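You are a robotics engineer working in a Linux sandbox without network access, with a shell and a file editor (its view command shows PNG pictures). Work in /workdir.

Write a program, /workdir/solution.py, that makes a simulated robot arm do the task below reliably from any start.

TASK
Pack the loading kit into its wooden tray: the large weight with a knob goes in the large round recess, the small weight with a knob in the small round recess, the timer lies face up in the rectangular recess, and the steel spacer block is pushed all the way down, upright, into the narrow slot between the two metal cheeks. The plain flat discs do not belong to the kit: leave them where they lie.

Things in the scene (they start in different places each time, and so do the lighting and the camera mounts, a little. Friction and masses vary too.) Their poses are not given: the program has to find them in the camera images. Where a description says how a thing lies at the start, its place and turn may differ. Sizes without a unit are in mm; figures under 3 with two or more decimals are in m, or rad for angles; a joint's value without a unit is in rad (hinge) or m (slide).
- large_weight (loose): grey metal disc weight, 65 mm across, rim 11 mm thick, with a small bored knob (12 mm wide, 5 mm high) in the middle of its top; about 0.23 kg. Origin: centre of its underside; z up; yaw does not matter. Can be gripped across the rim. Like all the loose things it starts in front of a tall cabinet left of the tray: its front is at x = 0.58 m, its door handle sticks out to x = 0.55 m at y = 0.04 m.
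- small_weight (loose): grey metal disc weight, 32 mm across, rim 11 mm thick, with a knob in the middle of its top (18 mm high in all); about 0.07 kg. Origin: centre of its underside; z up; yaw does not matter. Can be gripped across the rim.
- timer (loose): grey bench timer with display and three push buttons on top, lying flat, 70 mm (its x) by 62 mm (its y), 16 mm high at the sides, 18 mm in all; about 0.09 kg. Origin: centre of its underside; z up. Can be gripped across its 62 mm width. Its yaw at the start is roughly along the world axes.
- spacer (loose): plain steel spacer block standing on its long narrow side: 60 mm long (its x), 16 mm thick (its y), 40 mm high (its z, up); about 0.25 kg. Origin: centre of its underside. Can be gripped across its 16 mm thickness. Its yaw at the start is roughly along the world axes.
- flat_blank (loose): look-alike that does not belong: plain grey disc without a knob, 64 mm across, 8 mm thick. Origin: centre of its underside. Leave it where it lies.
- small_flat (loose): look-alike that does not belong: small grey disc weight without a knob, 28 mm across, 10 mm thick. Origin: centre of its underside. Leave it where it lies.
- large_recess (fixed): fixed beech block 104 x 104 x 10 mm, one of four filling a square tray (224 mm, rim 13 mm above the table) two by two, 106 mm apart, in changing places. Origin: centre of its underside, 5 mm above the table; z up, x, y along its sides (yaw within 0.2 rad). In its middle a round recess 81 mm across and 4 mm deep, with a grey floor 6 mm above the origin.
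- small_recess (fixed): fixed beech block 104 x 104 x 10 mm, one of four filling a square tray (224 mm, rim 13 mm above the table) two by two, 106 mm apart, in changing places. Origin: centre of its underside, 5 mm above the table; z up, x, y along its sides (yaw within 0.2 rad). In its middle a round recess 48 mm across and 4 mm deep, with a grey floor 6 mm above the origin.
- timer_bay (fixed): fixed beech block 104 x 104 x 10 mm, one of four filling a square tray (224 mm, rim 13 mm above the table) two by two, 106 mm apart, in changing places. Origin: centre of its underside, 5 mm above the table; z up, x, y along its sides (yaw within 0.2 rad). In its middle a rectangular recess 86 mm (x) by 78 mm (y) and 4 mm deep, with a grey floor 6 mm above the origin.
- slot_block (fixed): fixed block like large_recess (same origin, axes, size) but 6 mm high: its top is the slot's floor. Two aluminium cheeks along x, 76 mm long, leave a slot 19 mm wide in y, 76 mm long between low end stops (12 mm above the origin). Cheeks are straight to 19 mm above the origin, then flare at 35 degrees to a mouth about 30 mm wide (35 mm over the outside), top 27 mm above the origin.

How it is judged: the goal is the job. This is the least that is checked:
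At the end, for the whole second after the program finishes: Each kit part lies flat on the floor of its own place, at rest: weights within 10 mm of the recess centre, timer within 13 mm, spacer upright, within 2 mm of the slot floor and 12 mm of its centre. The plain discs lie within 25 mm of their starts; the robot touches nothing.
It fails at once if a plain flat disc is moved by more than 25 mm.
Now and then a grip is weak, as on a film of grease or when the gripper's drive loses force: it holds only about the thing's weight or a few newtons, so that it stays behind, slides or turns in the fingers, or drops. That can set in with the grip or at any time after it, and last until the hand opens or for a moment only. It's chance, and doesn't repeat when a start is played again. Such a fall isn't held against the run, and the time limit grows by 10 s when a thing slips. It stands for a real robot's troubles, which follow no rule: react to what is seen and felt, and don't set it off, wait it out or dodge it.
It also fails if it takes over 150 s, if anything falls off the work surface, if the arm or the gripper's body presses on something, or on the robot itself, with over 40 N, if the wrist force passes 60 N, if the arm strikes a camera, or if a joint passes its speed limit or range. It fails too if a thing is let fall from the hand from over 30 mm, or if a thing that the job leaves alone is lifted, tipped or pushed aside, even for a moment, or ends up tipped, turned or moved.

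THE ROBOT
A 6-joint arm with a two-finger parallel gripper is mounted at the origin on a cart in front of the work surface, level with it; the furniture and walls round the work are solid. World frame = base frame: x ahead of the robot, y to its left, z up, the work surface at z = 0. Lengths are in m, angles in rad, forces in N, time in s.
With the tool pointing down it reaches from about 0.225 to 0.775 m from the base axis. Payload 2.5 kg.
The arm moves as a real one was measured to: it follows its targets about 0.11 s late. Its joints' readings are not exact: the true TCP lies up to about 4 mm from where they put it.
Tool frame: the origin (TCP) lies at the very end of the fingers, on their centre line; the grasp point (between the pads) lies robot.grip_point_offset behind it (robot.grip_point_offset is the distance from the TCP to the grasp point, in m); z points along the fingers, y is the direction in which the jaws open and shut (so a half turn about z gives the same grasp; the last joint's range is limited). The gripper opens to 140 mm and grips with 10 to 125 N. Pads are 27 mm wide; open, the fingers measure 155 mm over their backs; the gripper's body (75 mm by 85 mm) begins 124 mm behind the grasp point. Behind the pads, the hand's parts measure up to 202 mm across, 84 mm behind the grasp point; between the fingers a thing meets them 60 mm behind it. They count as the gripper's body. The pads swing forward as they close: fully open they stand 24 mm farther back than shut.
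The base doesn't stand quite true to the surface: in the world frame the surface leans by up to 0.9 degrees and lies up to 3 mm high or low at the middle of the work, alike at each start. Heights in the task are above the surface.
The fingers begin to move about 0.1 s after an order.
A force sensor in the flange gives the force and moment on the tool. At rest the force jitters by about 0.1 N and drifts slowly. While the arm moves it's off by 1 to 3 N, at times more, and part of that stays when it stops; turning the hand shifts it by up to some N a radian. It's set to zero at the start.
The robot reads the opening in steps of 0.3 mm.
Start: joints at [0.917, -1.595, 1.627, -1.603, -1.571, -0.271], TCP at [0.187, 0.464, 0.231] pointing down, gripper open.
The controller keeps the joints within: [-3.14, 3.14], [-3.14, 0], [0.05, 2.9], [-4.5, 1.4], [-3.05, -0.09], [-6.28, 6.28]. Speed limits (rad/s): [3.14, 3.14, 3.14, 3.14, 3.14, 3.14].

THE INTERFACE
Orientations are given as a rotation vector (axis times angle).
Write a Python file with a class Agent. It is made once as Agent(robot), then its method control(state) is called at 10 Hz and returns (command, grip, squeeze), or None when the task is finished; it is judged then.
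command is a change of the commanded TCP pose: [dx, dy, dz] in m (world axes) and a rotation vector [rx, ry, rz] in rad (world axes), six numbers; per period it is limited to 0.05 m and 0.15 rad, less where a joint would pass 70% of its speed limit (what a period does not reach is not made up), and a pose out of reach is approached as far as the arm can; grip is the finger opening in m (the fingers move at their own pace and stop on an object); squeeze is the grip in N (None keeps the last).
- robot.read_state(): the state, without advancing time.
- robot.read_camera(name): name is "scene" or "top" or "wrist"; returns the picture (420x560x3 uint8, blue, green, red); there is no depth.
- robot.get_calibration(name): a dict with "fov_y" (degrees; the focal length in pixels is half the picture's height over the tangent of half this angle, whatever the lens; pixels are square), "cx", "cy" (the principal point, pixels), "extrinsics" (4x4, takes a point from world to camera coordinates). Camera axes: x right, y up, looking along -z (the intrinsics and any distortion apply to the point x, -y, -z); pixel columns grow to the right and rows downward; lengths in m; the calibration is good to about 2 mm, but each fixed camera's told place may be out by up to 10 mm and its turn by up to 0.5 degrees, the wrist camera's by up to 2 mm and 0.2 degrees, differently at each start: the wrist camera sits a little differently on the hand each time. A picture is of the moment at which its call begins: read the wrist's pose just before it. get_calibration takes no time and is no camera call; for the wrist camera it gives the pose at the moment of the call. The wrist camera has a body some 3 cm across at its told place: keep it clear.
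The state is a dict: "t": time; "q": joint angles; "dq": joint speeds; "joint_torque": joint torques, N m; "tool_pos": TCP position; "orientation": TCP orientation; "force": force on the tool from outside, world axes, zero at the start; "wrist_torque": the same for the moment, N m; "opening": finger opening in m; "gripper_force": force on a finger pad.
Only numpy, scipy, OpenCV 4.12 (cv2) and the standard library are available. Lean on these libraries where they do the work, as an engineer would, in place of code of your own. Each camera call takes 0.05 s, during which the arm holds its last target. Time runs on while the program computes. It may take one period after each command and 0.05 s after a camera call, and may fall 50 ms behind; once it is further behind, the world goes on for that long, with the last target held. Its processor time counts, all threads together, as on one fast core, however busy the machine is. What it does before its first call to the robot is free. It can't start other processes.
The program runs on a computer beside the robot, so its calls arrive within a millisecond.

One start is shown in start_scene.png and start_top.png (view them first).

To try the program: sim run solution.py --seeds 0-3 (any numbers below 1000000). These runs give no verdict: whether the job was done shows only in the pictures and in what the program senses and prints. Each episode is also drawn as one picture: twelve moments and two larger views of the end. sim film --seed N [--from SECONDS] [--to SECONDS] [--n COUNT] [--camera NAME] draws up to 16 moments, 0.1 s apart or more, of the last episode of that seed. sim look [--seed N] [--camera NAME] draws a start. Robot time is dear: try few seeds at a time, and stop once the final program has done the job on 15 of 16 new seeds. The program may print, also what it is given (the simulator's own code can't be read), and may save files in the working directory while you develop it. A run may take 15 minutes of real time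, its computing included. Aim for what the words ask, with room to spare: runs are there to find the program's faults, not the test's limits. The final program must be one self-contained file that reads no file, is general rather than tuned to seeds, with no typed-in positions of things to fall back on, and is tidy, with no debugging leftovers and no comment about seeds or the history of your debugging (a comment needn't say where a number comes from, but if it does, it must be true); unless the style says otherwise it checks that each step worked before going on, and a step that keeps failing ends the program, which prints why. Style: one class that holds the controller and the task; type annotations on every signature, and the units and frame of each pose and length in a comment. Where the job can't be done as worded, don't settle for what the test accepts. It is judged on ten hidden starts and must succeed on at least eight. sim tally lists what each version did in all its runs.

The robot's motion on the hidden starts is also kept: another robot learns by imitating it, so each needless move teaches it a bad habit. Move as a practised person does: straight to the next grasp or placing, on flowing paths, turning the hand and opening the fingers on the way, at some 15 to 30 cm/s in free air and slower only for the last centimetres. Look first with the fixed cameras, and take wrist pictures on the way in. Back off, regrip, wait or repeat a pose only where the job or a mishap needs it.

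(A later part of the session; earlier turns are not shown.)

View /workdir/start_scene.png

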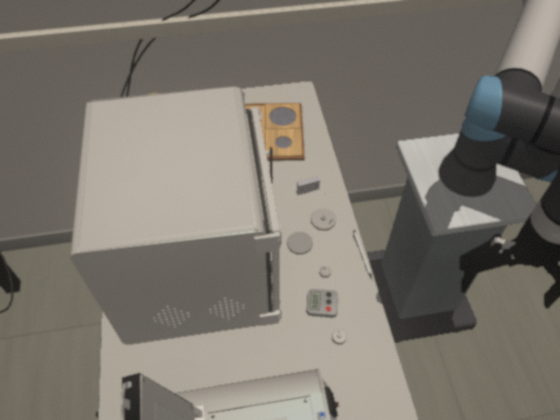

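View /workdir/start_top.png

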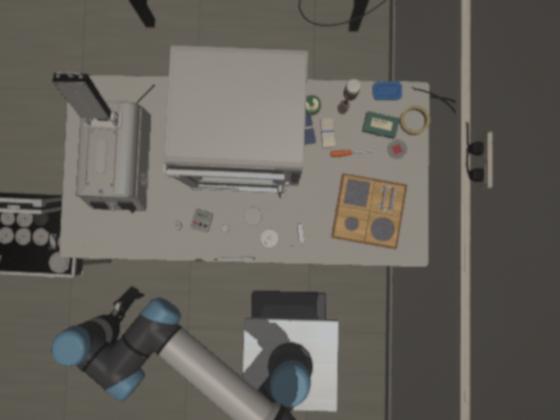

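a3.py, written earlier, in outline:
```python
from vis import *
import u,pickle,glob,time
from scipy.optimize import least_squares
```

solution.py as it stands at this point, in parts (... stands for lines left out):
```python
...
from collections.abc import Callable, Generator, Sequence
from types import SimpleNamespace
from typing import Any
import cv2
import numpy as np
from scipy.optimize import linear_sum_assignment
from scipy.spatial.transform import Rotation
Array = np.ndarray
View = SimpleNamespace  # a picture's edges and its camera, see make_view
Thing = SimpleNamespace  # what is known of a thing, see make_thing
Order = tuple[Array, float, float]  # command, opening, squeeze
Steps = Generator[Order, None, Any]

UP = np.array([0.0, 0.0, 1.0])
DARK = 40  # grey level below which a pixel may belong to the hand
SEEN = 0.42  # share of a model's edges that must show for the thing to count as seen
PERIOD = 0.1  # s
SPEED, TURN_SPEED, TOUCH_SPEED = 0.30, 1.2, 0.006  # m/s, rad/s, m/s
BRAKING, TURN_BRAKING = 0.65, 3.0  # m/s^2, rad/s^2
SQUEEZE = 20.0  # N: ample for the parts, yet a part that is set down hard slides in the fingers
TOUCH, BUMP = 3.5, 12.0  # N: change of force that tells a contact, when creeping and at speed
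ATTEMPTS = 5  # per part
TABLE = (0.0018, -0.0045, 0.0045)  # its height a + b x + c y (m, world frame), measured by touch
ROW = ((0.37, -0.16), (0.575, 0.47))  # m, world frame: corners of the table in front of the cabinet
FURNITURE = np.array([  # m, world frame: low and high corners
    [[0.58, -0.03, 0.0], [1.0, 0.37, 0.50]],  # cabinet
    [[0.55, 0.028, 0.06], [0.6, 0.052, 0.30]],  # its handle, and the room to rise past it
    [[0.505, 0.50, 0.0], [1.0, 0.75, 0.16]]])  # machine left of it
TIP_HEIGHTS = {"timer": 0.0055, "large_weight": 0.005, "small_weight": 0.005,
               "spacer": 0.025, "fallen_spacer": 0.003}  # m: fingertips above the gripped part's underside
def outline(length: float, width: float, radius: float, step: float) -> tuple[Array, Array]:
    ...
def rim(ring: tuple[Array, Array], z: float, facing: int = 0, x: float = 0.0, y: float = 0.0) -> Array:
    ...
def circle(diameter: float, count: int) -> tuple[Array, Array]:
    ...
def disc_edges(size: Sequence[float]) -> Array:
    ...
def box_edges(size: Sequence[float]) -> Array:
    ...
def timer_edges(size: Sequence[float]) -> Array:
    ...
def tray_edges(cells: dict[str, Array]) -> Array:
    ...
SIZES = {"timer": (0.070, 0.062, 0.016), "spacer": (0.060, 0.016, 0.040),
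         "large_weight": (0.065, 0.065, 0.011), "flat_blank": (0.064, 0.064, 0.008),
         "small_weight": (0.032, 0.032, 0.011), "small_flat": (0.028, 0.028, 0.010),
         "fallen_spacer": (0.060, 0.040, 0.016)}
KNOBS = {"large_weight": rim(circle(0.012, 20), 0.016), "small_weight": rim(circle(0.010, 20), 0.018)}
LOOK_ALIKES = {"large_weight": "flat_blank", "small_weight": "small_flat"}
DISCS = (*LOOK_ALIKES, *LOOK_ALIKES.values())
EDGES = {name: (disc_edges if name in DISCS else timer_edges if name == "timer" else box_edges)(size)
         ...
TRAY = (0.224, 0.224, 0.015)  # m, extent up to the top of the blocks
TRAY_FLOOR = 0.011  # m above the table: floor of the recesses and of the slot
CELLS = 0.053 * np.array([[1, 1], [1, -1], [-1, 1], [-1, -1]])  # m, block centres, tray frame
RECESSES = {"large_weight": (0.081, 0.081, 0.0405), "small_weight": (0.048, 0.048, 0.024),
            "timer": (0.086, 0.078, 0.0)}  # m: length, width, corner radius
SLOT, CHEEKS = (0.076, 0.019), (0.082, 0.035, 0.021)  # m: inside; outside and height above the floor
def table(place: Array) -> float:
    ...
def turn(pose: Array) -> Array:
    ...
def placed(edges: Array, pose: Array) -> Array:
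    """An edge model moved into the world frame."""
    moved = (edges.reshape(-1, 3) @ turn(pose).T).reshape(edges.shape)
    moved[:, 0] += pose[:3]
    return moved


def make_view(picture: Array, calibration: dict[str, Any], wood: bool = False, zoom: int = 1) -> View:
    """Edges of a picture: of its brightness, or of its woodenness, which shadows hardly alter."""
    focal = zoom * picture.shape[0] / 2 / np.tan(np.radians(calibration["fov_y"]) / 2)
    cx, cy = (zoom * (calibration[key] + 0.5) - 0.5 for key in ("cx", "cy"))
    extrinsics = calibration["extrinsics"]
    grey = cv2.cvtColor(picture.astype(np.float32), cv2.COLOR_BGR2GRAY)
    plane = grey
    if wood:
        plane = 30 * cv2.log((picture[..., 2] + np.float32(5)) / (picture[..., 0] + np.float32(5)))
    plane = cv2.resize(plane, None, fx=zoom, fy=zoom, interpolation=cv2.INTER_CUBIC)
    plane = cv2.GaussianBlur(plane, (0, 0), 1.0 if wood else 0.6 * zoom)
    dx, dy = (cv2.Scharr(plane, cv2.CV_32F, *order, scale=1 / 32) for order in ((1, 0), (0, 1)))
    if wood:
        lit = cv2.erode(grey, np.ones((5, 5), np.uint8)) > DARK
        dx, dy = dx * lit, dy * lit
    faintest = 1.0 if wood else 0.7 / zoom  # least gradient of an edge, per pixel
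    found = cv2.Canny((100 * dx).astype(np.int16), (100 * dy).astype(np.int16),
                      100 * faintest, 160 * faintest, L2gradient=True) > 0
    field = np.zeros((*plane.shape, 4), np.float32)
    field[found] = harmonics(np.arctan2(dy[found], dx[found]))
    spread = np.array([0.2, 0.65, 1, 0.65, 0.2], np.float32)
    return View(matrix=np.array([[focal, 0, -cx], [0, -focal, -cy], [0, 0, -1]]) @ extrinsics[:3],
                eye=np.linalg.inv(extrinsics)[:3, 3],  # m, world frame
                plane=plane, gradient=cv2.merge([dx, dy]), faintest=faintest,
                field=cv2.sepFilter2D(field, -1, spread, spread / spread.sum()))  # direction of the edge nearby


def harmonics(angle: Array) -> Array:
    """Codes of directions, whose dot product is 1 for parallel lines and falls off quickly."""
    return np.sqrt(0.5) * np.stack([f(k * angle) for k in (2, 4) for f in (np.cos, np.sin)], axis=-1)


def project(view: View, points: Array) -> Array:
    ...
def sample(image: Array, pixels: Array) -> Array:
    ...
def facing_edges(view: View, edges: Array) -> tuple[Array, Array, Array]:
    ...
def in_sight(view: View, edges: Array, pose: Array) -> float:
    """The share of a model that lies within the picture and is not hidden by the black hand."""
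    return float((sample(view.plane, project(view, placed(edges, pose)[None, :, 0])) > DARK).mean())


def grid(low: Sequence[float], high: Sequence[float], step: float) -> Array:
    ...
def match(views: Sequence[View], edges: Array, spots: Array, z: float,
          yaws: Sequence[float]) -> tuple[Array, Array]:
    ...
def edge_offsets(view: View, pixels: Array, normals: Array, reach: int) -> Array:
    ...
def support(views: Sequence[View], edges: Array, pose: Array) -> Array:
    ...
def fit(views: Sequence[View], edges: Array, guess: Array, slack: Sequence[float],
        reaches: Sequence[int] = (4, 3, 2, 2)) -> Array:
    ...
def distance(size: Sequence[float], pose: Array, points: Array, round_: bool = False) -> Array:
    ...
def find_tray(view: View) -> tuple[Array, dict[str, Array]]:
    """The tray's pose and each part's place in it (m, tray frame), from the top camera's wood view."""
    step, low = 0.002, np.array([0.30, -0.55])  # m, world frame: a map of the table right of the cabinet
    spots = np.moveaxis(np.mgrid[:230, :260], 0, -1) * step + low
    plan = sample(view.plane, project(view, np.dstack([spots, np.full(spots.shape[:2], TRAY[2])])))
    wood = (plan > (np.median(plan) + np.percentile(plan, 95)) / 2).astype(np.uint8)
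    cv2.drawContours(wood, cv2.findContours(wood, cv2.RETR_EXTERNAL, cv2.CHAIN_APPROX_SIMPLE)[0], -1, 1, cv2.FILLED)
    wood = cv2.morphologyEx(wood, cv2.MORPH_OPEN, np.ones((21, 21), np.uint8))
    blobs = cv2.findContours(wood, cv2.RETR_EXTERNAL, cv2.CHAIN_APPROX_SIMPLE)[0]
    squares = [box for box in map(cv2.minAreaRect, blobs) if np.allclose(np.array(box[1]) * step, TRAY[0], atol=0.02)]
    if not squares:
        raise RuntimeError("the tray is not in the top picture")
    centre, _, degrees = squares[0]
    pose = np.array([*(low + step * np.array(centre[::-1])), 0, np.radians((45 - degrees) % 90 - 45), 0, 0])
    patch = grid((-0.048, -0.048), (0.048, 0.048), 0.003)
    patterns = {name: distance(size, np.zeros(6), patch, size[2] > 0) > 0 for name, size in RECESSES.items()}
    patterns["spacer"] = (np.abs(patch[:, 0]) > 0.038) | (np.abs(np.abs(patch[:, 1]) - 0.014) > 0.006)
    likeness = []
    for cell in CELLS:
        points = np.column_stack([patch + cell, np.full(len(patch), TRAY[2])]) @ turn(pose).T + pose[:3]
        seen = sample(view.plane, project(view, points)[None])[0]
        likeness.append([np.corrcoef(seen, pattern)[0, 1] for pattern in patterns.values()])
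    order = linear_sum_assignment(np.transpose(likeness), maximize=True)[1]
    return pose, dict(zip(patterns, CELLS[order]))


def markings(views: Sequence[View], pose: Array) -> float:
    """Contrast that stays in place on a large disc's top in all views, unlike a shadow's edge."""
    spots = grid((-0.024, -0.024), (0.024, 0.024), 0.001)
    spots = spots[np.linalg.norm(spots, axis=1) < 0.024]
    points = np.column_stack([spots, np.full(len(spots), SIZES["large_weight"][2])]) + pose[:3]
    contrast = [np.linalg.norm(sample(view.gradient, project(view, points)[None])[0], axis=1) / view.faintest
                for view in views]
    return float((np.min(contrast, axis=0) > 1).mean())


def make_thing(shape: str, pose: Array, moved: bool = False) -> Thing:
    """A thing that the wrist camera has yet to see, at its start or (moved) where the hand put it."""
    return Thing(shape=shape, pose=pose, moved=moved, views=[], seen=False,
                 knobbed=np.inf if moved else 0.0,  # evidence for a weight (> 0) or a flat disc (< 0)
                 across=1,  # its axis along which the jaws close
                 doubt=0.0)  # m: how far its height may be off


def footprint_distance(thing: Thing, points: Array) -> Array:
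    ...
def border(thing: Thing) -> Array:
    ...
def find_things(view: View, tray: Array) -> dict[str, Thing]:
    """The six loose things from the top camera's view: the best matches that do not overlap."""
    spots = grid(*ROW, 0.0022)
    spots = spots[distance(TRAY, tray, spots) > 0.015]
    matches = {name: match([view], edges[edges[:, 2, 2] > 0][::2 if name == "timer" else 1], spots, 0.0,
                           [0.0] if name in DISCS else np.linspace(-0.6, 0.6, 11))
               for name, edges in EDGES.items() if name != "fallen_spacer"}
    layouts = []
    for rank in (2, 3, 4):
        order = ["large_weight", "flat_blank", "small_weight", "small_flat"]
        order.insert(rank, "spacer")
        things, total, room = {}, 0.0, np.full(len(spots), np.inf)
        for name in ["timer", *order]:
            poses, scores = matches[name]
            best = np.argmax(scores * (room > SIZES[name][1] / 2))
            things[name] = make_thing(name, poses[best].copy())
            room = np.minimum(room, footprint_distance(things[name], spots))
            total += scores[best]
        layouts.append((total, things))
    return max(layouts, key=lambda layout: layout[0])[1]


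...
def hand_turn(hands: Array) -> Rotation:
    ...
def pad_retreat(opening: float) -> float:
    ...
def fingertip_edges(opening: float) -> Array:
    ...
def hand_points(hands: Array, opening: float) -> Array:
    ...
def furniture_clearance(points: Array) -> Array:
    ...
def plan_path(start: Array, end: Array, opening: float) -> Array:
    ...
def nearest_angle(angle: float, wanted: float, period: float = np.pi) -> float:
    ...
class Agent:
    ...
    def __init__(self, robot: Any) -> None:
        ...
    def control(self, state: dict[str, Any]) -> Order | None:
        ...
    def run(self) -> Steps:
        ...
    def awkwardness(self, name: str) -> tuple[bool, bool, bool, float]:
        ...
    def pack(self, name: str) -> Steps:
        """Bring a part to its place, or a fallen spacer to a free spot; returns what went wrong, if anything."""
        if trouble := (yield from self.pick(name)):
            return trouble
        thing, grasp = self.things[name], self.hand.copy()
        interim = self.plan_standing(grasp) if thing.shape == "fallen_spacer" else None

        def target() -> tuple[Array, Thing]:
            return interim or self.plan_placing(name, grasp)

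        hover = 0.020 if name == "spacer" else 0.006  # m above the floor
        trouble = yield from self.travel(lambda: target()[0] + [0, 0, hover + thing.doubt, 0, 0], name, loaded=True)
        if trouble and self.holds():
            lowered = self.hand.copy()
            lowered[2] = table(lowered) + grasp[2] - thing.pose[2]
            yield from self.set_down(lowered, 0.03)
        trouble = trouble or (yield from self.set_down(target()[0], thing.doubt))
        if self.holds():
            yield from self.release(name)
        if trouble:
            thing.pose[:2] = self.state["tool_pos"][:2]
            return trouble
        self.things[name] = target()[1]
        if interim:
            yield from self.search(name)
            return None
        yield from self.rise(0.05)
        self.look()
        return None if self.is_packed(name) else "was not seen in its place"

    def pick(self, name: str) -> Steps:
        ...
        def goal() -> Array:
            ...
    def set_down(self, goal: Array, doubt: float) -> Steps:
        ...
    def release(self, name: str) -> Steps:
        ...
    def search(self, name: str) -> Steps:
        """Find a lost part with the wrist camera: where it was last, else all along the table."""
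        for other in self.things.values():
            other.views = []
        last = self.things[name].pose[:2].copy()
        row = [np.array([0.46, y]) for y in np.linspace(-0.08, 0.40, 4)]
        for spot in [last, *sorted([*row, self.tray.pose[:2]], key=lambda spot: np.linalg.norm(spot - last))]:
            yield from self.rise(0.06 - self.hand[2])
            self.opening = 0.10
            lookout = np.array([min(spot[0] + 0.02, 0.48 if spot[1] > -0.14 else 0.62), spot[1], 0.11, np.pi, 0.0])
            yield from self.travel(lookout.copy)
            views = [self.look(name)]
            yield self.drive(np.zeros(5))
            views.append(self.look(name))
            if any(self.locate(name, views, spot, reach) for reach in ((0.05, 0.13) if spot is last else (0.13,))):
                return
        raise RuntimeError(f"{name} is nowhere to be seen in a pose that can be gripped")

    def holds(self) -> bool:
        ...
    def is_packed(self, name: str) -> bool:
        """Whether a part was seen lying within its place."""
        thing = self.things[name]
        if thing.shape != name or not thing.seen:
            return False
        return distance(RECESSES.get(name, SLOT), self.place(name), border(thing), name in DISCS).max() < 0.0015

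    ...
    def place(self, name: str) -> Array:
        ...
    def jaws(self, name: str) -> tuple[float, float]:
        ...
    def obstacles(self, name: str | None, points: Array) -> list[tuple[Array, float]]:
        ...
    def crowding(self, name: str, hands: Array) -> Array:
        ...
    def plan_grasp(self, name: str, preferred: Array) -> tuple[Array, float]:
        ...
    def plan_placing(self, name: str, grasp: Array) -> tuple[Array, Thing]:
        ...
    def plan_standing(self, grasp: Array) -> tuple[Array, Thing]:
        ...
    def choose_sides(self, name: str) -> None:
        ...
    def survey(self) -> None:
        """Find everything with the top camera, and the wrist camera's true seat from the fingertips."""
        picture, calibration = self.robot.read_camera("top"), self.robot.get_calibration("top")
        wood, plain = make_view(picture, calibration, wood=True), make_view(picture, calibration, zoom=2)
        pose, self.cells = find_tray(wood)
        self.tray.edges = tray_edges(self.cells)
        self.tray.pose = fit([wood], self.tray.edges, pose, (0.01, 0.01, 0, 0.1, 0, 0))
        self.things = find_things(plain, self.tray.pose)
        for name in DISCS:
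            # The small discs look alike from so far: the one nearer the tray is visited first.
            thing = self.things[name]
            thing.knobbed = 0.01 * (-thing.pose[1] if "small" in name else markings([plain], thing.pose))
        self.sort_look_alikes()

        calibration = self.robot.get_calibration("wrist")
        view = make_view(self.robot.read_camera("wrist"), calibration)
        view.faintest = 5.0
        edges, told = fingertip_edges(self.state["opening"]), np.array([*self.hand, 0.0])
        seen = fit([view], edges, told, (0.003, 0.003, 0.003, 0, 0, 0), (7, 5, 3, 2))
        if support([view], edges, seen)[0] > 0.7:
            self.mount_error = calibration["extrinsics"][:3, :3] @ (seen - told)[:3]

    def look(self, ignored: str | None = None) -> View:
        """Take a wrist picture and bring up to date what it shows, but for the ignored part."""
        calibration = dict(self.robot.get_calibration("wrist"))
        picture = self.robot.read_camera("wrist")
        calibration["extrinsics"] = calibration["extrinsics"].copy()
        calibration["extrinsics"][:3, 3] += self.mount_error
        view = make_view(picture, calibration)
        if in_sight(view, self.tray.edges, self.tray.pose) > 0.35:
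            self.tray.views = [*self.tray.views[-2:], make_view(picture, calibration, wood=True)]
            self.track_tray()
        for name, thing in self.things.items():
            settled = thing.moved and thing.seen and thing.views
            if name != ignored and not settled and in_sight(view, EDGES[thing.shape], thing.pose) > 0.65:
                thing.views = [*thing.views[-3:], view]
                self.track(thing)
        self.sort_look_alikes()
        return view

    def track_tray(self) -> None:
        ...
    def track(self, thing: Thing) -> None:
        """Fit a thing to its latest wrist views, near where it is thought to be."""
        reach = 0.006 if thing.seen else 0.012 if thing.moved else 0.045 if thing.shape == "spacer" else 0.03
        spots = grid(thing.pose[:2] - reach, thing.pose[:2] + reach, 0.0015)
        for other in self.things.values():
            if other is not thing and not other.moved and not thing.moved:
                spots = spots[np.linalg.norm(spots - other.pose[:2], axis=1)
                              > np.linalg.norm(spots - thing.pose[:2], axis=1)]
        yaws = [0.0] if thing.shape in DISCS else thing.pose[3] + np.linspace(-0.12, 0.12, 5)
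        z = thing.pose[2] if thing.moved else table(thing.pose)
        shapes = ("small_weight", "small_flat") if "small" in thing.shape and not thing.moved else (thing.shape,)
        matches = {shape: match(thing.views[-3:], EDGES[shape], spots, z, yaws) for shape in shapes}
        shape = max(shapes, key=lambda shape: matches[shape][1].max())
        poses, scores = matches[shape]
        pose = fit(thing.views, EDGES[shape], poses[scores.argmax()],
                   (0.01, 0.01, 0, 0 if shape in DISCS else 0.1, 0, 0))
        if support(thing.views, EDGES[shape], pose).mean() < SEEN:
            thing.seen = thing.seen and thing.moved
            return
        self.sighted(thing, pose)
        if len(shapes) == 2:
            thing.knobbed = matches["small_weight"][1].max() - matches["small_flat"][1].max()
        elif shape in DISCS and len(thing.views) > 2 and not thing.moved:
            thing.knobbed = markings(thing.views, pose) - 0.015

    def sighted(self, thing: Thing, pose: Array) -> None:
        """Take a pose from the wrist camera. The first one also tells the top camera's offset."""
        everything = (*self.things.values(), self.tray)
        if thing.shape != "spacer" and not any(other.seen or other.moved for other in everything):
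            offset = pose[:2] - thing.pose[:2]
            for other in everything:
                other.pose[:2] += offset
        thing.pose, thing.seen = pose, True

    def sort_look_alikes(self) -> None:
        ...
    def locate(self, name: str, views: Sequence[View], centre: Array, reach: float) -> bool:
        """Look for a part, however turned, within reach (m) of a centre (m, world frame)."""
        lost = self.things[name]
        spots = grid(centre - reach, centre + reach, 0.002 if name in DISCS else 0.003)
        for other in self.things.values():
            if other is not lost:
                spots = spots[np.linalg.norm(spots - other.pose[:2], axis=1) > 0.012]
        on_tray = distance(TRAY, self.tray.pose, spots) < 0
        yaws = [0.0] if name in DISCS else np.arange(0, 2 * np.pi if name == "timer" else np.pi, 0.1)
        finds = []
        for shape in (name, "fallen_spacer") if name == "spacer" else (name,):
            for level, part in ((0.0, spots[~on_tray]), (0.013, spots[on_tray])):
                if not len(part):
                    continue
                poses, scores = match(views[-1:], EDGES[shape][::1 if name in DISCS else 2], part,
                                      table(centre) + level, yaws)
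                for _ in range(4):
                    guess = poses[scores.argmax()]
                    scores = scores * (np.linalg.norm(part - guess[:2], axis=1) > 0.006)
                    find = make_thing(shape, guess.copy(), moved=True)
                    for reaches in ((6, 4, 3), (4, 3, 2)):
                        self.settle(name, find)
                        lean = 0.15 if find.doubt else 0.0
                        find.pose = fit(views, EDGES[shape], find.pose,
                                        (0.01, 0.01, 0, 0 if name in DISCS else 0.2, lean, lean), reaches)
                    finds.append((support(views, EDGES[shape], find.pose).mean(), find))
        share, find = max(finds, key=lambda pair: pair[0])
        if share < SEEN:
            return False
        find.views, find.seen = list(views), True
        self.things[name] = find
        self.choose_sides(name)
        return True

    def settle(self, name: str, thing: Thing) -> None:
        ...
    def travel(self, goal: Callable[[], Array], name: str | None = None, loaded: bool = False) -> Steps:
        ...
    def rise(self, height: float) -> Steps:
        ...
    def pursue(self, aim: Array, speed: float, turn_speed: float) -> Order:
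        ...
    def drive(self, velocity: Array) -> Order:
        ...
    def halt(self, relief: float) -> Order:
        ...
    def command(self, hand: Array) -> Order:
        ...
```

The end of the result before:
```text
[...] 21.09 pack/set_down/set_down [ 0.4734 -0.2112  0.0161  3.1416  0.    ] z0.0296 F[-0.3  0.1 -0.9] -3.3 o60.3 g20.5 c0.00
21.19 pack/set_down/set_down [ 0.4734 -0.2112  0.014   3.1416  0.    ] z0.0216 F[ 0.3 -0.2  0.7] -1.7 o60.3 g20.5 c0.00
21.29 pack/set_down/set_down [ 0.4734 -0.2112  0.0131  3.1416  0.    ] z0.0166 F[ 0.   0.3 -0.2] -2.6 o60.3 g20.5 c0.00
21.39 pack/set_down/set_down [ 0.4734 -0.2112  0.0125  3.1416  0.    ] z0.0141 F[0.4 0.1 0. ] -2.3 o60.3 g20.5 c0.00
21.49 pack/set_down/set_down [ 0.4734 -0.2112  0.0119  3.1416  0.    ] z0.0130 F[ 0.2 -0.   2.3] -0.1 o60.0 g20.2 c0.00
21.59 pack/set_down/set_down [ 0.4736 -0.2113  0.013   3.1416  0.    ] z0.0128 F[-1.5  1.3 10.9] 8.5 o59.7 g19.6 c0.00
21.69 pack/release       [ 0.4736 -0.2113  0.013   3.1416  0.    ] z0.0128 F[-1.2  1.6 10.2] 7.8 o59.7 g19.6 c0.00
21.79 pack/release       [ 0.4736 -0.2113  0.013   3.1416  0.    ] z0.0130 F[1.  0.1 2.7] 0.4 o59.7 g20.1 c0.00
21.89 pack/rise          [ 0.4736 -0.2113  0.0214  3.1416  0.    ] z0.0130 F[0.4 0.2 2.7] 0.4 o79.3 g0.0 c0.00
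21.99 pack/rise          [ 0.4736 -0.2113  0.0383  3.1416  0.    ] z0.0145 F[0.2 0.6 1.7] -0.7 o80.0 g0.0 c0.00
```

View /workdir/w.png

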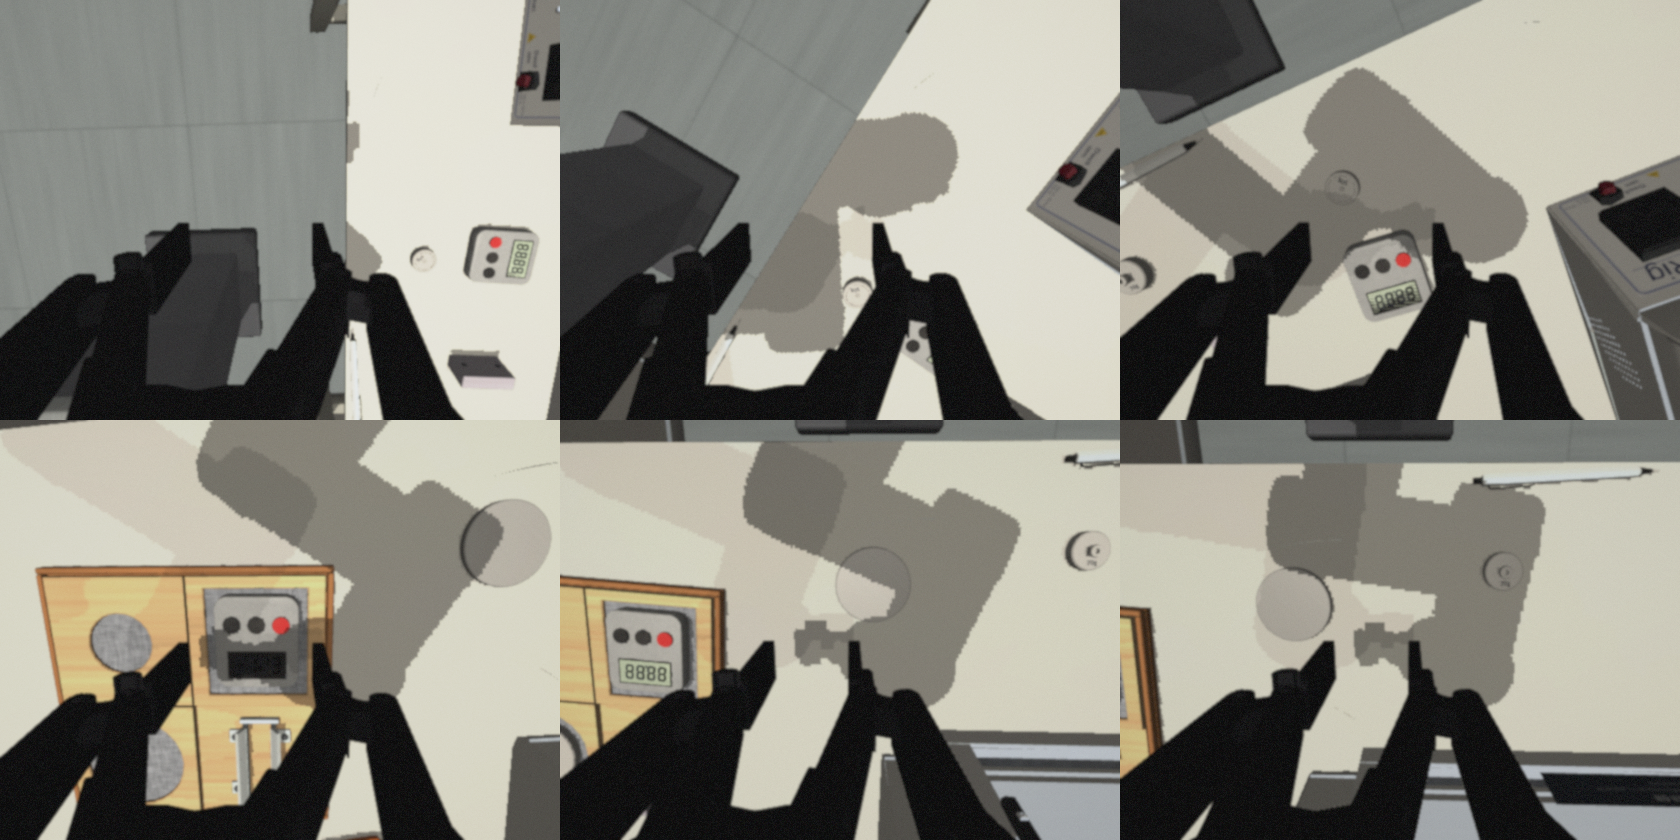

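```bash
cd /workdir; cat ed.py - > e3.py <<'E'
rep('''the best matches that do not overlap."""''','''the matches that explain most of its edges."""''')
rep('''    layouts = []
''','''    busy = np.linalg.norm(sample(view.field, project(view, np.insert(spots, 2, 0.01, axis=1))[None])[0], axis=1)
    layouts = []
''')
rep("things, total, room = {}, 0.0, np.full","things, room = {}, np.full")
rep('''            total += scores[best]
        layouts.append((total, things))''','''        layouts.append((busy[room < 0.008].sum(), things))''')
rep("(np.min(contrast, axis=0) > 1)","(np.min(contrast, axis=0) > 1.6)")
rep('''def make_thing(''','''def knob_evidence(views: Sequence[View], shape: str, pose: Array) -> float:
    """Evidence that the disc at a pose is a weight (> 0) and not its flat look-alike (< 0)."""
    if "small" not in shape:
        return markings(views, pose) - 0.015
    spots = grid(pose[:2] - 0.004, pose[:2] + 0.004, 0.0007)
    weight, flat = (match(views, EDGES[name], spots, pose[2], [0.0])[1].max() for name in ("small_weight", "small_flat"))
    return weight - flat


def make_thing(''')
between("        if len(shapes) == 2:","    def sighted",'''        if shape in DISCS and not thing.moved and (len(thing.views) > 1 or "small" in shape):
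            thing.knobbed += knob_evidence(thing.views, shape, pose)

''')
rep('''0.01 * (-thing.pose[1] if "small" in name else markings([plain], thing.pose))''','''-0.01 * thing.pose[1] if "small" in name else 0.2 * (markings([plain], thing.pose) - 0.2)''')
rep('''def grid(''','''def likeness(views: Sequence[View], edges: Array, pose: Array) -> float:
    """The share of a model's edges that the views show, of those that the hand leaves in sight."""
    return float(np.mean(support(views, edges, pose) / [max(in_sight(view, edges, pose), 0.7) for view in views]))


def grid(''')
rep("    likeness = []","    agreement = []");rep("likeness.append","agreement.append");rep("np.transpose(likeness)","np.transpose(agreement)")
rep("support(thing.views, EDGES[shape], pose).mean()","likeness(thing.views, EDGES[shape], pose)")
rep('''                    finds.append((support(views, EDGES[shape], find.pose).mean(), find))
        share, find = max(finds, key=lambda pair: pair[0])''','''                    if name not in DISCS or find.doubt or knob_evidence(views, shape, find.pose) > 0:
                        finds.append((likeness(views, EDGES[shape], find.pose), find))
        share, find = max(finds, key=lambda pair: pair[0], default=(0.0, None))''')
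save()
E
python3 e3.py; cat > a5.py <<'E'
import pickle,glob,time
import solution as S, numpy as np, cv2
import a3
np.set_printoptions(precision=3,suppress=True,linewidth=160)
class Rob:
    def __init__(s,fr): s.fr=fr; s.i=None
    def f(s,n): return s.fr[s.i] if s.i and n=='wrist' else [x for x in s.fr if x[0]==n][0]
    def read_camera(s,n): return s.f(n)[3]
    def get_calibration(s,n): return s.f(n)[2]
def mk(fr):
    A=S.Agent(Rob(fr)); A.control(fr[0][1]); return A
if __name__=='__main__':
  for f in sorted(glob.glob('d/[qs]_*')):
    fr=pickle.load(open(f,'rb'))[0]; A=mk(fr); T=a3.survey(fr)[3]
    print(f,[round(1000*min(np.linalg.norm(t.pose[:2]-p[:2]) for p in T.values())) for t in A.things.values()],[round(A.things[n].knobbed,3) for n in ('large_weight','flat_blank')])
  S.SEEN=0
  for f in sorted(glob.glob('d/s_*')):
    fr=pickle.load(open(f,'rb'))[0]
    V=[S.make_view(x[3],x[2]) for x in fr[-2:]]
    for n in ('large_weight','small_weight','timer','spacer'):
        A=mk(fr);t=time.process_time();A.locate(n,V,A.tray.pose[:2],.13);th=A.things[n]
        print(th.shape,th.pose,round(S.likeness(V,S.EDGES[th.shape],th.pose),2),round(time.process_time()-t,2), S.match(V,S.EDGES[th.shape],S.grid(th.pose[:2]-.003,th.pose[:2]+.003,.001),th.pose[2],[th.pose[3]])[1].max().round(2))
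        th=A.things[n]=S.make_thing(n,A.place(n),True);th.views=V[-1:];A.track(th);print('    empty place',round(S.likeness(V,S.EDGES[n],th.pose),2))
E
OMP_NUM_THREADS=1 python3 a5.py
```

```text
[0.5065 0.5032 0.0147] [ 0.6824  0.8584  0.2992 -1.4781 -0.3058  0.4576]
[0.538  0.5086 0.1181] [  6.1084  -4.3934 -13.9431   1.4099   6.9869  -1.8932]
d/q_-0.4692.pkl [0, 1, 0, 1, 1, 1] [0.082, -0.028]
d/q_-0.4805.pkl [1, 0, 0, 1, 0, 1] [0.1, -0.014]
d/q_-0.4839.pkl [1, 0, 0, 3, 1, 1] [0.103, -0.006]
d/q_-0.4849.pkl [1, 1, 0, 1, 1, 0] [0.088, 0.001]
d/q_-0.4854.pkl [1, 1, 1, 2, 1, 1] [0.092, -0.009]
d/q_-0.4862.pkl [0, 1, 1, 1, 1, 1] [0.099, 0.006]
d/q_-0.4896.pkl [1, 1, 1, 1, 0, 1] [0.107, -0.025]
d/q_-0.4931.pkl [1, 0, 1, 1, 1, 0] [0.102, 0.007]
d/q_-0.4956.pkl [0, 0, 0, 1, 1, 1] [0.098, 0.002]
d/q_-0.4967.pkl [1, 0, 1, 1, 1, 1] [0.097, -0.008]
d/q_-0.4973.pkl [1, 0, 0, 0, 1, 0] [0.103, 0.075]
d/q_-0.5006.pkl [0, 2, 1, 2, 1, 1] [0.098, -0.025]
d/q_-0.5014.pkl [1, 0, 1, 1, 1, 1] [0.102, -0.015]
d/q_-0.5019.pkl [1, 0, 1, 1, 1, 1] [0.103, -0.009]
d/q_-0.5052.pkl [1, 1, 1, 1, 2, 1] [0.091, -0.004]
d/q_-0.5053.pkl [1, 1, 1, 1, 1, 1] [0.101, -0.017]
d/s_-0.4684.pkl [0, 1, 1, 1, 0, 1] [0.087, -0.03]
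d/s_-0.4847.pkl [1, 1, 0, 0, 2, 2] [0.108, 0.004]
d/s_-0.4920.pkl [1, 0, 1, 1, 0, 0] [0.095, -0.009]
d/s_-0.5070.pkl [1, 1, 1, 0, 2, 0] [0.078, -0.018]
large_weight [ 0.477 -0.169  0.013 -0.    -0.019  0.014] 0.39 0.05 0.31
    empty place 0.32
small_weight [ 0.624 -0.241  0.028 -0.    -0.002 -0.127] 0.54 0.05 0.2
    empty place 0.42
timer [ 0.605 -0.294  0.012  3.115 -0.06  -0.001] 0.43 0.21 0.15
    empty place 0.38
spacer [ 0.498 -0.309  0.013  0.172  0.057  0.022] 0.73 0.17 0.55
    empty place 0.67
large_weight [ 0.675 -0.294  0.008 -0.    -0.021  0.034] 0.48 0.06 0.16
    empty place 0.39
small_weight [ 0.666 -0.214  0.006 -0.    -0.108 -0.068] 0.47 0.06 0.16
    empty place 0.4
timer [ 0.673 -0.404  0.007  2.262 -0.015 -0.029] 0.59 0.18 0.18
    empty place 0.5
fallen_spacer [ 0.655 -0.397  0.008  2.194  0.022 -0.119] 0.86 0.2 0.38
    empty place 0.49
large_weight [ 0.648 -0.363  0.006  0.    -0.035  0.027] 0.56 0.05 0.24
    empty place 0.37
small_weight [ 0.632 -0.366  0.006  0.    -0.111 -0.045] 0.56 0.05 0.22
    empty place 0.51
timer [ 0.637 -0.321  0.01   6.006 -0.015  0.033] 0.52 0.19 0.16
    empty place 0.42
fallen_spacer [ 0.647 -0.313  0.006  2.869  0.035 -0.007] 0.73 0.18 0.35
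    empty place 0.7
large_weight [ 0.627 -0.365  0.006  0.     0.002  0.013] 0.43 0.05 0.16
    empty place 0.42
small_weight [ 0.634 -0.37  -0.003  0.     0.    -0.   ] 0.48 0.06 0.23
    empty place 0.43
timer [ 0.622 -0.341  0.007  4.468 -0.029 -0.037] 0.49 0.18 0.16
    empty place 0.37
fallen_spacer [ 0.634 -0.258  0.007  1.342  0.008  0.026] 0.74 0.16 0.35
    empty place 0.67
```

```bash
cd /workdir; cat ed.py - > e4.py <<'E'
between("def make_view(","def harmonics",'''def make_view(picture: Array, calibration: dict[str, Any], of_wood: bool = False, zoom: int = 1) -> View:
    """Edges of a picture: of its brightness, or of its wood colour, which shadows hardly alter."""
    colour = cv2.resize(picture.astype(np.float32), None, fx=zoom, fy=zoom, interpolation=cv2.INTER_CUBIC).clip(0)
    grey = cv2.cvtColor(colour, cv2.COLOR_BGR2GRAY)
    warmth = cv2.GaussianBlur(cv2.log((colour[..., 2] + 5) / (colour[..., 0] + 5)), (0, 0), 1.0)
    plane = 30 * warmth if of_wood else cv2.GaussianBlur(grey, (0, 0), 0.6 * zoom)
    dx, dy = (cv2.Scharr(plane, cv2.CV_32F, *order, scale=1 / 32) for order in ((1, 0), (0, 1)))

    # The hand is what is black and reaches the picture's bottom. Its edges, and wood grain, are left out.
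    margin = np.ones((7, 7), np.uint8)
    dark = (cv2.blur(grey, (3, 3)) < DARK).astype(np.uint8)
    dark[-1] = 1
    cv2.floodFill(dark, None, (0, len(dark) - 1), 2)
    unhidden = cv2.erode((dark != 2).astype(np.uint8), margin)
    wood = (warmth > WOOD).astype(np.uint8)
    faintest = 1.0 if of_wood else 0.7 / zoom  # least gradient of an edge, per pixel
    found = unhidden * cv2.Canny((100 * dx).astype(np.int16), (100 * dy).astype(np.int16),
                                 100 * faintest, 160 * faintest, L2gradient=True) > 0
    if of_wood:
        dx, dy = dx * unhidden, dy * unhidden
    else:
        found &= cv2.erode(wood, margin) == 0
    field = np.zeros((*plane.shape, 4), np.float32)
    field[found] = harmonics(np.arctan2(dy[found], dx[found]))
    spread = np.array([0.2, 0.65, 1, 0.65, 0.2], np.float32)

    focal = len(plane) / 2 / np.tan(np.radians(calibration["fov_y"]) / 2)
    cx, cy = (zoom * (calibration[key] + 0.5) - 0.5 for key in ("cx", "cy"))
    return View(matrix=np.array([[focal, 0, -cx], [0, -focal, -cy], [0, 0, -1]]) @ calibration["extrinsics"][:3],
                eye=np.linalg.inv(calibration["extrinsics"])[:3, 3],  # m, world frame
                plane=plane, gradient=cv2.merge([dx, dy]), faintest=faintest, unhidden=unhidden, wood=wood * unhidden,
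                field=cv2.sepFilter2D(field, -1, spread, spread / spread.sum()))  # direction of the edge nearby


''')
rep("SEEN = 0.42","WOOD = 0.33  # log of red over blue above which a pixel is wood\nSEEN = 0.42")
rep("float((sample(view.plane, project(view, placed(edges, pose)[None, :, 0])) > DARK).mean())","float(sample(view.unhidden, project(view, placed(edges, pose)[None, :, 0])).mean())")
between("def likeness(","def grid(",'''def likeness(views: Sequence[View], shape: str, pose: Array) -> float:
    """How clearly (0 to 1) the views show a thing at a pose: its edges are there, and its top is not wood."""
    length, width, height = SIZES[shape]
    top = np.insert(grid((-0.3, -0.3), (0.3, 0.3), 0.1) * [length, width], 2, height, axis=1) @ turn(pose).T + pose[:3]
    shares = []
    for view in views:
        _, pixels, normals = facing_edges(view, placed(EDGES[shape], pose))
        found = (sample(view.field, pixels[None])[0] * harmonics(np.arctan2(normals[:, 1], normals[:, 0]))).sum(axis=1)
        shares.append(found.clip(0, 1).mean() / max(sample(view.unhidden, pixels[None]).mean(), 0.6)
                      * (1 - sample(view.wood, project(view, top)[None]).mean()))
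    return float(np.mean(shares))


''')
rep("likeness(thing.views, EDGES[shape]","likeness(thing.views, shape");rep("likeness(views, EDGES[shape]","likeness(views, shape")
rep("wood=True","of_wood=True",0)
rep("thing.pose) > 0.65:","thing.pose) > (0.4 if thing.moved else 0.65):")
rep("if any(self.locate(name, views, spot, reach) for reach in ((0.05, 0.13) if spot is last else (0.13,))):","if self.locate(name, views, spot, 0.13):")
save()
E
python3 e4.py; cat > a6.py <<'E'
from a5 import *
S.SEEN=0
for f in sorted(glob.glob('d/s_*')):
    fr=pickle.load(open(f,'rb'))[0]
    for V in ([S.make_view(x[3],x[2]) for x in fr[-2:]],[S.make_view(x[3],x[2]) for x in fr[-6:-4]]):
      o=[]
      for n in ('large_weight','small_weight','timer','spacer'):
        A=mk(fr);A.locate(n,V,A.tray.pose[:2],.12);th=A.things[n]
        o.append(S.likeness(V,th.shape,th.pose))
        th=A.things[n]=S.make_thing(n,A.place(n),True);th.views=V[-1:];A.track(th);o.append(S.likeness(V,n,th.pose))
      print('false',np.array(o))
S.SEEN=.3
for f in sorted(glob.glob('d/r_*.pkl')):
    fr,log=pickle.load(open(f,'rb')); A=mk(fr); ts=[l[0]['t'] for l in log]; L={n:[] for n in A.things};P={}
    txt=open(f[:-3]+'txt').read().split('\n')
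    for i in range(2,len(fr)-1):
        A.robot.i=i;t=time.process_time();v=A.look();t=time.process_time()-t
        for n,th in A.things.items():
            if th.views and th.views[-1] is v and any(f'#{i} {n}' in l and 'kinf' not in l for l in txt): L[n].append(S.likeness(th.views,n,th.pose))
        for l in txt:
            if f'#{i} ' in l and 'kinf' in l:
                n=l.split()[1];th=S.make_thing(n,A.place(n),True);th.views=[v];A.track(th);P[n[:5]]=(round(S.likeness([v],n,th.pose),2),round(S.in_sight(v,S.EDGES[n],th.pose),2))
    print(f,round(t,3),np.array([l[-1] for l in L.values() if l]),P)
E
OMP_NUM_THREADS=1 python3 a6.py
```

```text
[0.5065 0.5032 0.0147] [ 0.6824  0.8584  0.2992 -1.4781 -0.3058  0.4576]
[0.538  0.5086 0.1181] [  6.1084  -4.3934 -13.9431   1.4099   6.9869  -1.8932]
false [0.295 0.238 0.318 0.313 0.256 0.224 0.437 0.151]
false [0.307 0.292 0.237 0.096 0.195 0.213 0.437 0.034]
false [0.366 0.317 0.288 0.28  0.203 0.206 0.287 0.006]
false [0.143 0.081 0.275 0.241 0.241 0.179 0.301 0.174]
false [0.317 0.301 0.384 0.379 0.239 0.203 0.448 0.   ]
false [0.253 0.171 0.377 0.354 0.138 0.154 0.27  0.058]
false [0.353 0.329 0.334 0.319 0.267 0.249 0.56  0.   ]
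false [0.239 0.337 0.335 0.35  0.207 0.189 0.328 0.031]
d/r_0.4684.pkl 0.025 [0.691 0.791 0.808 0.779 0.655 0.709] {'space': (0.63, 0.96), 'small': (0.62, 1.0), 'timer': (0.68, 1.0), 'large': (0.55, 1.0)}
d/r_0.4839.pkl 0.02 [0.685 0.745 0.856 0.657 0.611 0.7  ] {'space': (0.55, 0.98), 'small': (0.46, 1.0), 'large': (0.5, 1.0), 'timer': (0.55, 1.0)}
d/r_0.4847.pkl 0.021 [0.731 0.691 0.81  0.72  0.589 0.662] {'large': (0.6, 1.0), 'small': (0.73, 1.0), 'space': (0.63, 1.0), 'timer': (0.63, 1.0)}
d/r_0.4849.pkl 0.03 [0.586 0.766 0.82  0.556 0.759 0.679] {'timer': (0.6, 1.0), 'small': (0.57, 1.0), 'large': (0.59, 1.0), 'space': (0.62, 1.0)}
d/r_0.4920.pkl 0.021 [0.667 0.613 0.688 0.598 0.608 0.587] {'timer': (0.67, 1.0), 'small': (0.64, 1.0), 'space': (0.67, 1.0), 'large': (0.56, 1.0)}
d/r_0.4931.pkl 0.018 [0.641 0.791 0.831 0.718 0.812 0.85 ] {'timer': (0.71, 0.72), 'space': (0.54, 1.0), 'large': (0.52, 1.0), 'small': (0.61, 1.0)}
d/r_0.5053.pkl 0.019 [0.739 0.744 0.883 0.764 0.662 0.656] {'large': (0.57, 1.0), 'small': (0.62, 1.0), 'timer': (0.66, 1.0), 'space': (0.67, 1.0)}
d/r_0.5070.pkl 0.023 [0.577 0.78  0.67  0.659 0.697 0.673] {'timer': (0.63, 1.0), 'large': (0.57, 1.0), 'small': (0.56, 1.0), 'space': (0.54, 1.0)}
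```

```bash
cd /workdir; cat ed.py - > e5.py <<'E'
between("        found = (sample(view.field, pixels[None])","                      * (1 - sample",'''        inward = pixels.mean(axis=0) - pixels  # shrunken copies tell how much a texture matches by chance
        found = sample(view.field, pixels + np.array([0, 0.25, 0.35, 0.45])[:, None, None] * inward)
        found = (found * harmonics(np.arctan2(normals[:, 1], normals[:, 0]))).sum(axis=2).clip(0, 1).mean(axis=1)
        chance = found[1:].min()
        shares.append((found[0] - chance) / (1 - chance) / max(sample(view.unhidden, pixels[None]).mean(), 0.6)
''')
save()
E
python3 e5.py; sed -i 's/S.SEEN=0$/S.SEEN=-1/; s/S.SEEN=.3/S.SEEN=.2/; s/        o.append(S.likeness(V,th.shape,th.pose))/&; (o[-1]>.33) and print(th.shape,th.pose-A.place("spacer"))/' a6.py; OMP_NUM_THREADS=1 python3 a6.py
```

```text
[0.5065 0.5032 0.0147] [ 0.6824  0.8584  0.2992 -1.4781 -0.3058  0.4576]
[0.538  0.5086 0.1181] [  6.1084  -4.3934 -13.9431   1.4099   6.9869  -1.8932]
fallen_spacer [-0.082 -0.05   0.004  0.014 -0.047 -0.063]
false [0.266 0.18  0.252 0.246 0.206 0.164 0.385 0.052]
fallen_spacer [-0.118 -0.035  0.004  1.576 -0.039 -0.034]
false [0.25  0.235 0.176 0.048 0.122 0.152 0.389 0.034]
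false [0.314 0.275 0.276 0.236 0.129 0.166 0.244 0.005]
false [0.101 0.081 0.242 0.185 0.151 0.117 0.296 0.065]
small_weight [ 0.093 -0.024  0.003  0.165  0.001  0.045]
fallen_spacer [ 0.06  -0.109  0.003  1.578 -0.004 -0.143]
false [0.26  0.233 0.341 0.342 0.173 0.134 0.414 0.   ]
false [0.222 0.143 0.307 0.271 0.105 0.114 0.224 0.039]
fallen_spacer [ 0.003 -0.1    0.003  1.579  0.073 -0.07 ]
false [0.293 0.265 0.292 0.277 0.205 0.187 0.524 0.   ]
false [0.207 0.261 0.257 0.246 0.121 0.097 0.263 0.001]
d/r_0.4684.pkl 0.026 [0.677 0.784 0.804 0.712 0.628 0.661] {'space': (0.58, 0.96), 'small': (0.6, 1.0), 'timer': (0.66, 1.0), 'large': (0.54, 1.0)}
d/r_0.4839.pkl 0.02 [0.669 0.735 0.853 0.564 0.557 0.621] {'space': (0.47, 0.98), 'small': (0.43, 1.0), 'large': (0.49, 1.0), 'timer': (0.53, 1.0)}
d/r_0.4847.pkl 0.029 [0.714 0.682 0.807 0.625 0.544 0.557] {'large': (0.58, 1.0), 'small': (0.72, 1.0), 'space': (0.55, 1.0), 'timer': (0.62, 1.0)}
d/r_0.4849.pkl 0.036 [0.557 0.759 0.817 0.52  0.737 0.599] {'timer': (0.58, 1.0), 'small': (0.55, 1.0), 'large': (0.58, 1.0), 'space': (0.58, 1.0)}
d/r_0.4920.pkl 0.027 [0.649 0.599 0.682 0.531 0.574 0.46 ] {'timer': (0.64, 1.0), 'small': (0.6, 1.0), 'space': (0.54, 1.0), 'large': (0.54, 1.0)}
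d/r_0.4931.pkl 0.02 [0.621 0.784 0.828 0.601 0.801 0.792] {'timer': (0.69, 0.72), 'space': (0.46, 1.0), 'large': (0.5, 1.0), 'small': (0.59, 1.0)}
d/r_0.5053.pkl 0.021 [0.726 0.738 0.877 0.712 0.617 0.549] {'large': (0.56, 1.0), 'small': (0.59, 1.0), 'timer': (0.64, 1.0), 'space': (0.62, 1.0)}
d/r_0.5070.pkl 0.025 [0.551 0.772 0.658 0.571 0.668 0.508] {'timer': (0.61, 1.0), 'large': (0.55, 1.0), 'small': (0.54, 1.0), 'space': (0.48, 1.0)}
```

```bash
cd /workdir; cat ed.py - > e6.py <<'E'
between("        inward = pixels.mean","                      * (1 - sample",'''        found = (sample(view.field, pixels[None])[0] * harmonics(np.arctan2(normals[:, 1], normals[:, 0]))).sum(axis=1)
        shares.append(found.clip(0, 1).mean() / max(sample(view.unhidden, pixels[None]).mean(), 0.6)
''')
between("SEEN = 0.42","PERIOD =","SEEN, FOUND = 0.36, 0.43  # likeness needed of a thing where it is expected, and anywhere else\n")
rep("if share < SEEN:","if share < FOUND:")
rep("if thing.shape != name or not thing.seen:",'if thing.shape != name or not thing.seen or name == "spacer" and thing.doubt:')
rep('"""Whether a part was seen lying within its place."""','"""Whether a part was seen within its place. A spacer that merely fell there is yet to be pushed down."""')
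rep('''            thing.pose[:2] = self.state["tool_pos"][:2]
''','''            thing.pose[:2], thing.seen = self.state["tool_pos"][:2], False
''')
save()
E
python3 e6.py; cat > inj.py <<'E'

_A2=Agent
class Agent(_A2):
    done=None
    def inject(s,o,ph):
        if s.done is None: s.done=set(); s.rng=np.random.default_rng(int(-s.robot.fr[0][2]['extrinsics'][1,3]*1e5)); s.at={n:s.rng.uniform(.1,.95) for n in s.cells}
        if ph[1:3]==['pack','travel']:
            L=s.steps.gi_yieldfrom.gi_frame.f_locals; n=L['name']
            f=1-np.linalg.norm(s.hand[:2]-s.place(n)[:2])/np.linalg.norm(L['grasp'][:2]-s.place(n)[:2])
            if n not in s.done and f>s.at[n]: s.done.add(n); s.inj=1; print('  INJECT',n,round(s.state['t'],1),s.hand[:3])
            if s.inj: s.inj-=1; return o[0],o[1]+.022,o[2]
        return o
E
cat dev.py inj.py > devi.py; sim run devi.py --seeds 8-10
```

```text
seed 8: ran (58.08 s, 1.23 s of it while the program computed)
  peaks (forces smoothed over 0.04 s; joint_speed as a share of its limit): {'wrist_N': 10.51, 'joint_speed': 0.53}
  printed:
    log 0.4973
      INJECT large_weight 3.6 [0.4282 0.1984 0.069 ]
      weak 3.8
    3.9 s: large_weight slipped out of the fingers.
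      locate 6 (array([0.4329, 0.169 ]), 0.13) False large_weight [0.4329 0.169  0.0011 0.     0.     0.    ] [0.0332 0.0855]
      locate 8 (array([0.46, 0.24]), 0.13) True large_weight [ 0.3821  0.2463  0.0012  0.      0.     -0.    ] [0.7364 0.7791]
      t10.7 w60.7 touch-0.2 Fmax[2.  1.1 4.7] hand[ 0.58 -0.16  0.01  3.14  0.  ] d(0.0,)
      INJECT small_weight 16.6 [ 0.4748 -0.1177  0.0525]
      weak 16.8
    16.9 s: small_weight slipped out of the fingers.
      locate 21 (array([ 0.4748, -0.142 ]), 0.13) True small_weight [ 0.4626 -0.0713 -0.0006  0.      0.     -0.    ] [0.5889 0.656 ]
      t20.9 w29.8 touch-0.1 Fmax[1.  1.1 4.9] hand[ 0.47 -0.17  0.01  3.14  0.  ] d(0.0,)
      INJECT spacer 24.9 [ 0.474  -0.0749  0.0833]
      weak 25.2
    25.3 s: spacer slipped out of the fingers.
      locate 30 (array([ 0.4763, -0.1049]), 0.13) True fallen_spacer [ 0.4986 -0.1313  0.0114  0.2148  0.0322  0.0857] [0.7015 0.6886]
      t32.1 w39.0 touch-1.9 Fmax[1.6 1.  9.3] hand[ 0.43 -0.06 -0.    3.14  0.  ] d(0.006,)
      locate 34 (array([ 0.43, -0.06]), 0.13) True fallen_spacer [ 0.4283 -0.0619 -0.0004 -0.0037 -0.     -0.    ] [0.5915 0.6594]
      t38.9 w58.6 touch-0.1 Fmax[ 1.7  2.7 11.3] hand[ 0.43 -0.06  0.02  4.71  0.78] d(0.0,)
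      locate 38 (array([ 0.43, -0.06]), 0.13) True spacer [ 0.4316 -0.0604 -0.0004  0.0129  0.      0.    ] [0.6794 0.6903]
      t45.4 w14.9 touch-0.5 Fmax[2.4 1.1 8.7] hand[ 0.49 -0.27  0.03  3.26  0.  ] d(0.0,)
      INJECT timer 49.3 [ 0.5671 -0.2155  0.0796]
      weak 49.5
    49.7 s: timer slipped out of the fingers.
      locate 48 (array([ 0.5788, -0.2369]), 0.13) True timer [ 0.5774 -0.2281  0.0114  0.1284 -0.0277  0.109 ] [0.7596 0.7312]
      t55.8 w60.7 touch-1.3 Fmax[1.9 1.1 7.4] hand[ 0.59 -0.26  0.01  3.26  0.  ] d(0.006,)
    All four parts were seen in their places.
    {'large_weight': [1.3, -2.8], 'small_weight': [-6.3, 0.8], 'timer': [-0.2, -0.6], 'spacer': [1.9, -1.4]}
seed 9: ran (53.33 s, 1.08 s of it while the program computed)
  peaks (forces smoothed over 0.04 s; joint_speed as a share of its limit): {'wrist_N': 12.41, 'joint_speed': 0.55}
  printed:
    log 0.5006
      INJECT timer 4.8 [ 0.4936 -0.0636  0.0699]
      weak 5.0
    5.2 s: timer slipped out of the fingers.
      locate 7 (array([ 0.5025, -0.0918]), 0.13) True timer [ 0.4947 -0.0784 -0.0008  0.1629 -0.      0.    ] [0.842  0.8545]
      t10.9 w68.8 touch0.1 Fmax[0.8 0.7 5. ] hand[ 0.55 -0.2   0.01  1.69  0.  ] d(0.0,)
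      INJECT large_weight 15.8 [ 0.5539 -0.2898  0.0553]
      weak 16.1
    16.1 s: large_weight slipped out of the fingers.
      locate 17 (array([ 0.5571, -0.2985]), 0.13) True large_weight [ 0.554  -0.2877  0.0114  0.      0.1199  0.038 ] [0.6935 0.6917]
    19.4 s: large_weight slipped out of the fingers.
      locate 21 (array([ 0.5553, -0.2879]), 0.13) True large_weight [ 0.5539 -0.294   0.009  -0.     -0.1505  0.0617] [0.6979 0.6926]
      INJECT small_weight 24.1 [ 0.4583 -0.2808  0.0633]
      weak 24.3
    24.4 s: small_weight slipped out of the fingers.
      locate 28 (array([ 0.4559, -0.2976]), 0.13) True small_weight [ 0.4521 -0.2781  0.0114  0.     -0.0815  0.0039] [0.6279 0.5928]
      t30.4 w28.8 touch-1.9 Fmax[0.8 1.6 5.1] hand[ 0.45 -0.31  0.01  3.14  0.  ] d(0.006,)
      t35.4 w60.0 touch0.6 Fmax[1.  0.8 4.9] hand[ 0.56 -0.3   0.01  3.14  0.  ] d(0.006,)
      INJECT spacer 38.3 [ 0.455  -0.0581  0.0749]
      weak 38.5
    38.6 s: spacer slipped out of the fingers.
      locate 38 (array([ 0.4531, -0.0843]), 0.13) True fallen_spacer [ 0.4741 -0.0982 -0.0008  0.4076 -0.      0.    ] [0.6045 0.5884]
      t44.9 w59.0 touch0.6 Fmax[1.1 1.2 7.8] hand[ 0.45 -0.08  0.02  1.57  0.78] d(0.0,)
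      locate 42 (array([ 0.45, -0.08]), 0.13) True spacer [ 0.4512 -0.0777 -0.0006 -0.0033  0.     -0.    ] [0.6472 0.6746]
      t51.0 w14.9 touch-0.1 Fmax[1.4 1.5 7.3] hand[ 0.44 -0.21  0.03  3.26  0.  ] d(0.0,)
    All four parts were seen in their places.
    {'large_weight': [1.8, 3.9], 'small_weight': [2.1, 0.1], 'timer': [0.6, 1.4], 'spacer': [-0.2, 0.2]}
seed 10: ran (45.93 s, 1.23 s of it while the program computed)
  peaks (forces smoothed over 0.04 s; joint_speed as a share of its limit): {'wrist_N': 21.44, 'joint_speed': 0.51}
  printed:
    log 0.4854
    3.5 s: spacer slipped out of the fingers.
      locate 6 (array([0.498 , 0.3994]), 0.13) True spacer [0.4994 0.4009 0.0014 3.0577 0.     0.    ] [0.7951 0.8056]
      INJECT spacer 7.8 [ 0.4869 -0.2188  0.083 ]
      weak 8.0
    8.1 s: spacer slipped out of the fingers.
      locate 10 (array([ 0.4902, -0.2482]), 0.13) True fallen_spacer [ 0.477  -0.2522  0.0109  2.8982  0.0444 -0.0067] [0.7396 0.7707]
      t15.0 w39.0 touch-1.8 Fmax[ 3.1  2.4 14.4] hand[ 0.43 -0.12 -0.    3.14  0.  ] d(0.006,)
      locate 14 (array([ 0.43, -0.12]), 0.13) True fallen_spacer [ 0.429  -0.1214 -0.0007 -0.0045 -0.     -0.    ] [0.7366 0.7465]
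      t21.9 w58.6 touch-0.6 Fmax[ 1.8  2.7 12.5] hand[ 0.43 -0.12  0.02  4.71  0.78] d(0.0,)
      locate 18 (array([ 0.43, -0.12]), 0.13) True spacer [ 0.432  -0.1203 -0.0007  0.0239 -0.      0.    ] [0.8135 0.8249]
      t28.4 w14.9 touch-0.6 Fmax[1.1 1.2 5.3] hand[ 0.5  -0.35  0.03  3.    0.  ] d(0.0,)
      INJECT large_weight 33.9 [ 0.4796 -0.0205  0.0493]
      weak 34.1
    34.2 s: large_weight slipped out of the fingers.
      locate 28 (array([ 0.4884, -0.0486]), 0.13) True large_weight [ 0.4842 -0.0235  0.0038 -0.      0.0629  0.0084] [0.6682 0.6698]
    37.5 s: large_weight slipped out of the fingers.
      locate 31 (array([ 0.4852, -0.0242]), 0.13) True large_weight [ 0.4831 -0.0149 -0.0004  0.     -0.     -0.    ] [0.7612 0.7552]
    39.8 s: large_weight slipped out of the fingers.
      locate 34 (array([ 0.4834, -0.0151]), 0.13) True large_weight [ 0.4847 -0.0148 -0.0005 -0.      0.      0.    ] [0.5616 0.5865]
    42.0 s: large_weight slipped out of the fingers.
      locate 37 (array([ 0.4851, -0.015 ]), 0.13) True large_weight [ 0.4841 -0.0138 -0.0004  0.     -0.     -0.    ] [0.661  0.6866]
    44.3 s: large_weight slipped out of the fingers.
    Giving up: large_weight is not packed after 5 attempts.
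    {'large_weight': [-139.3, 245.3], 'small_weight': [-96.7, 502.5], 'timer': [-143.1, 542.4], 'spacer': [-0.2, 0.0]}
seed 8 drawn, picture: /workdir/pics/film_45_8.png
seed 9 drawn, picture: /workdir/pics/film_45_9.png
seed 10 drawn, picture: /workdir/pics/film_45_10.png
3 run
```

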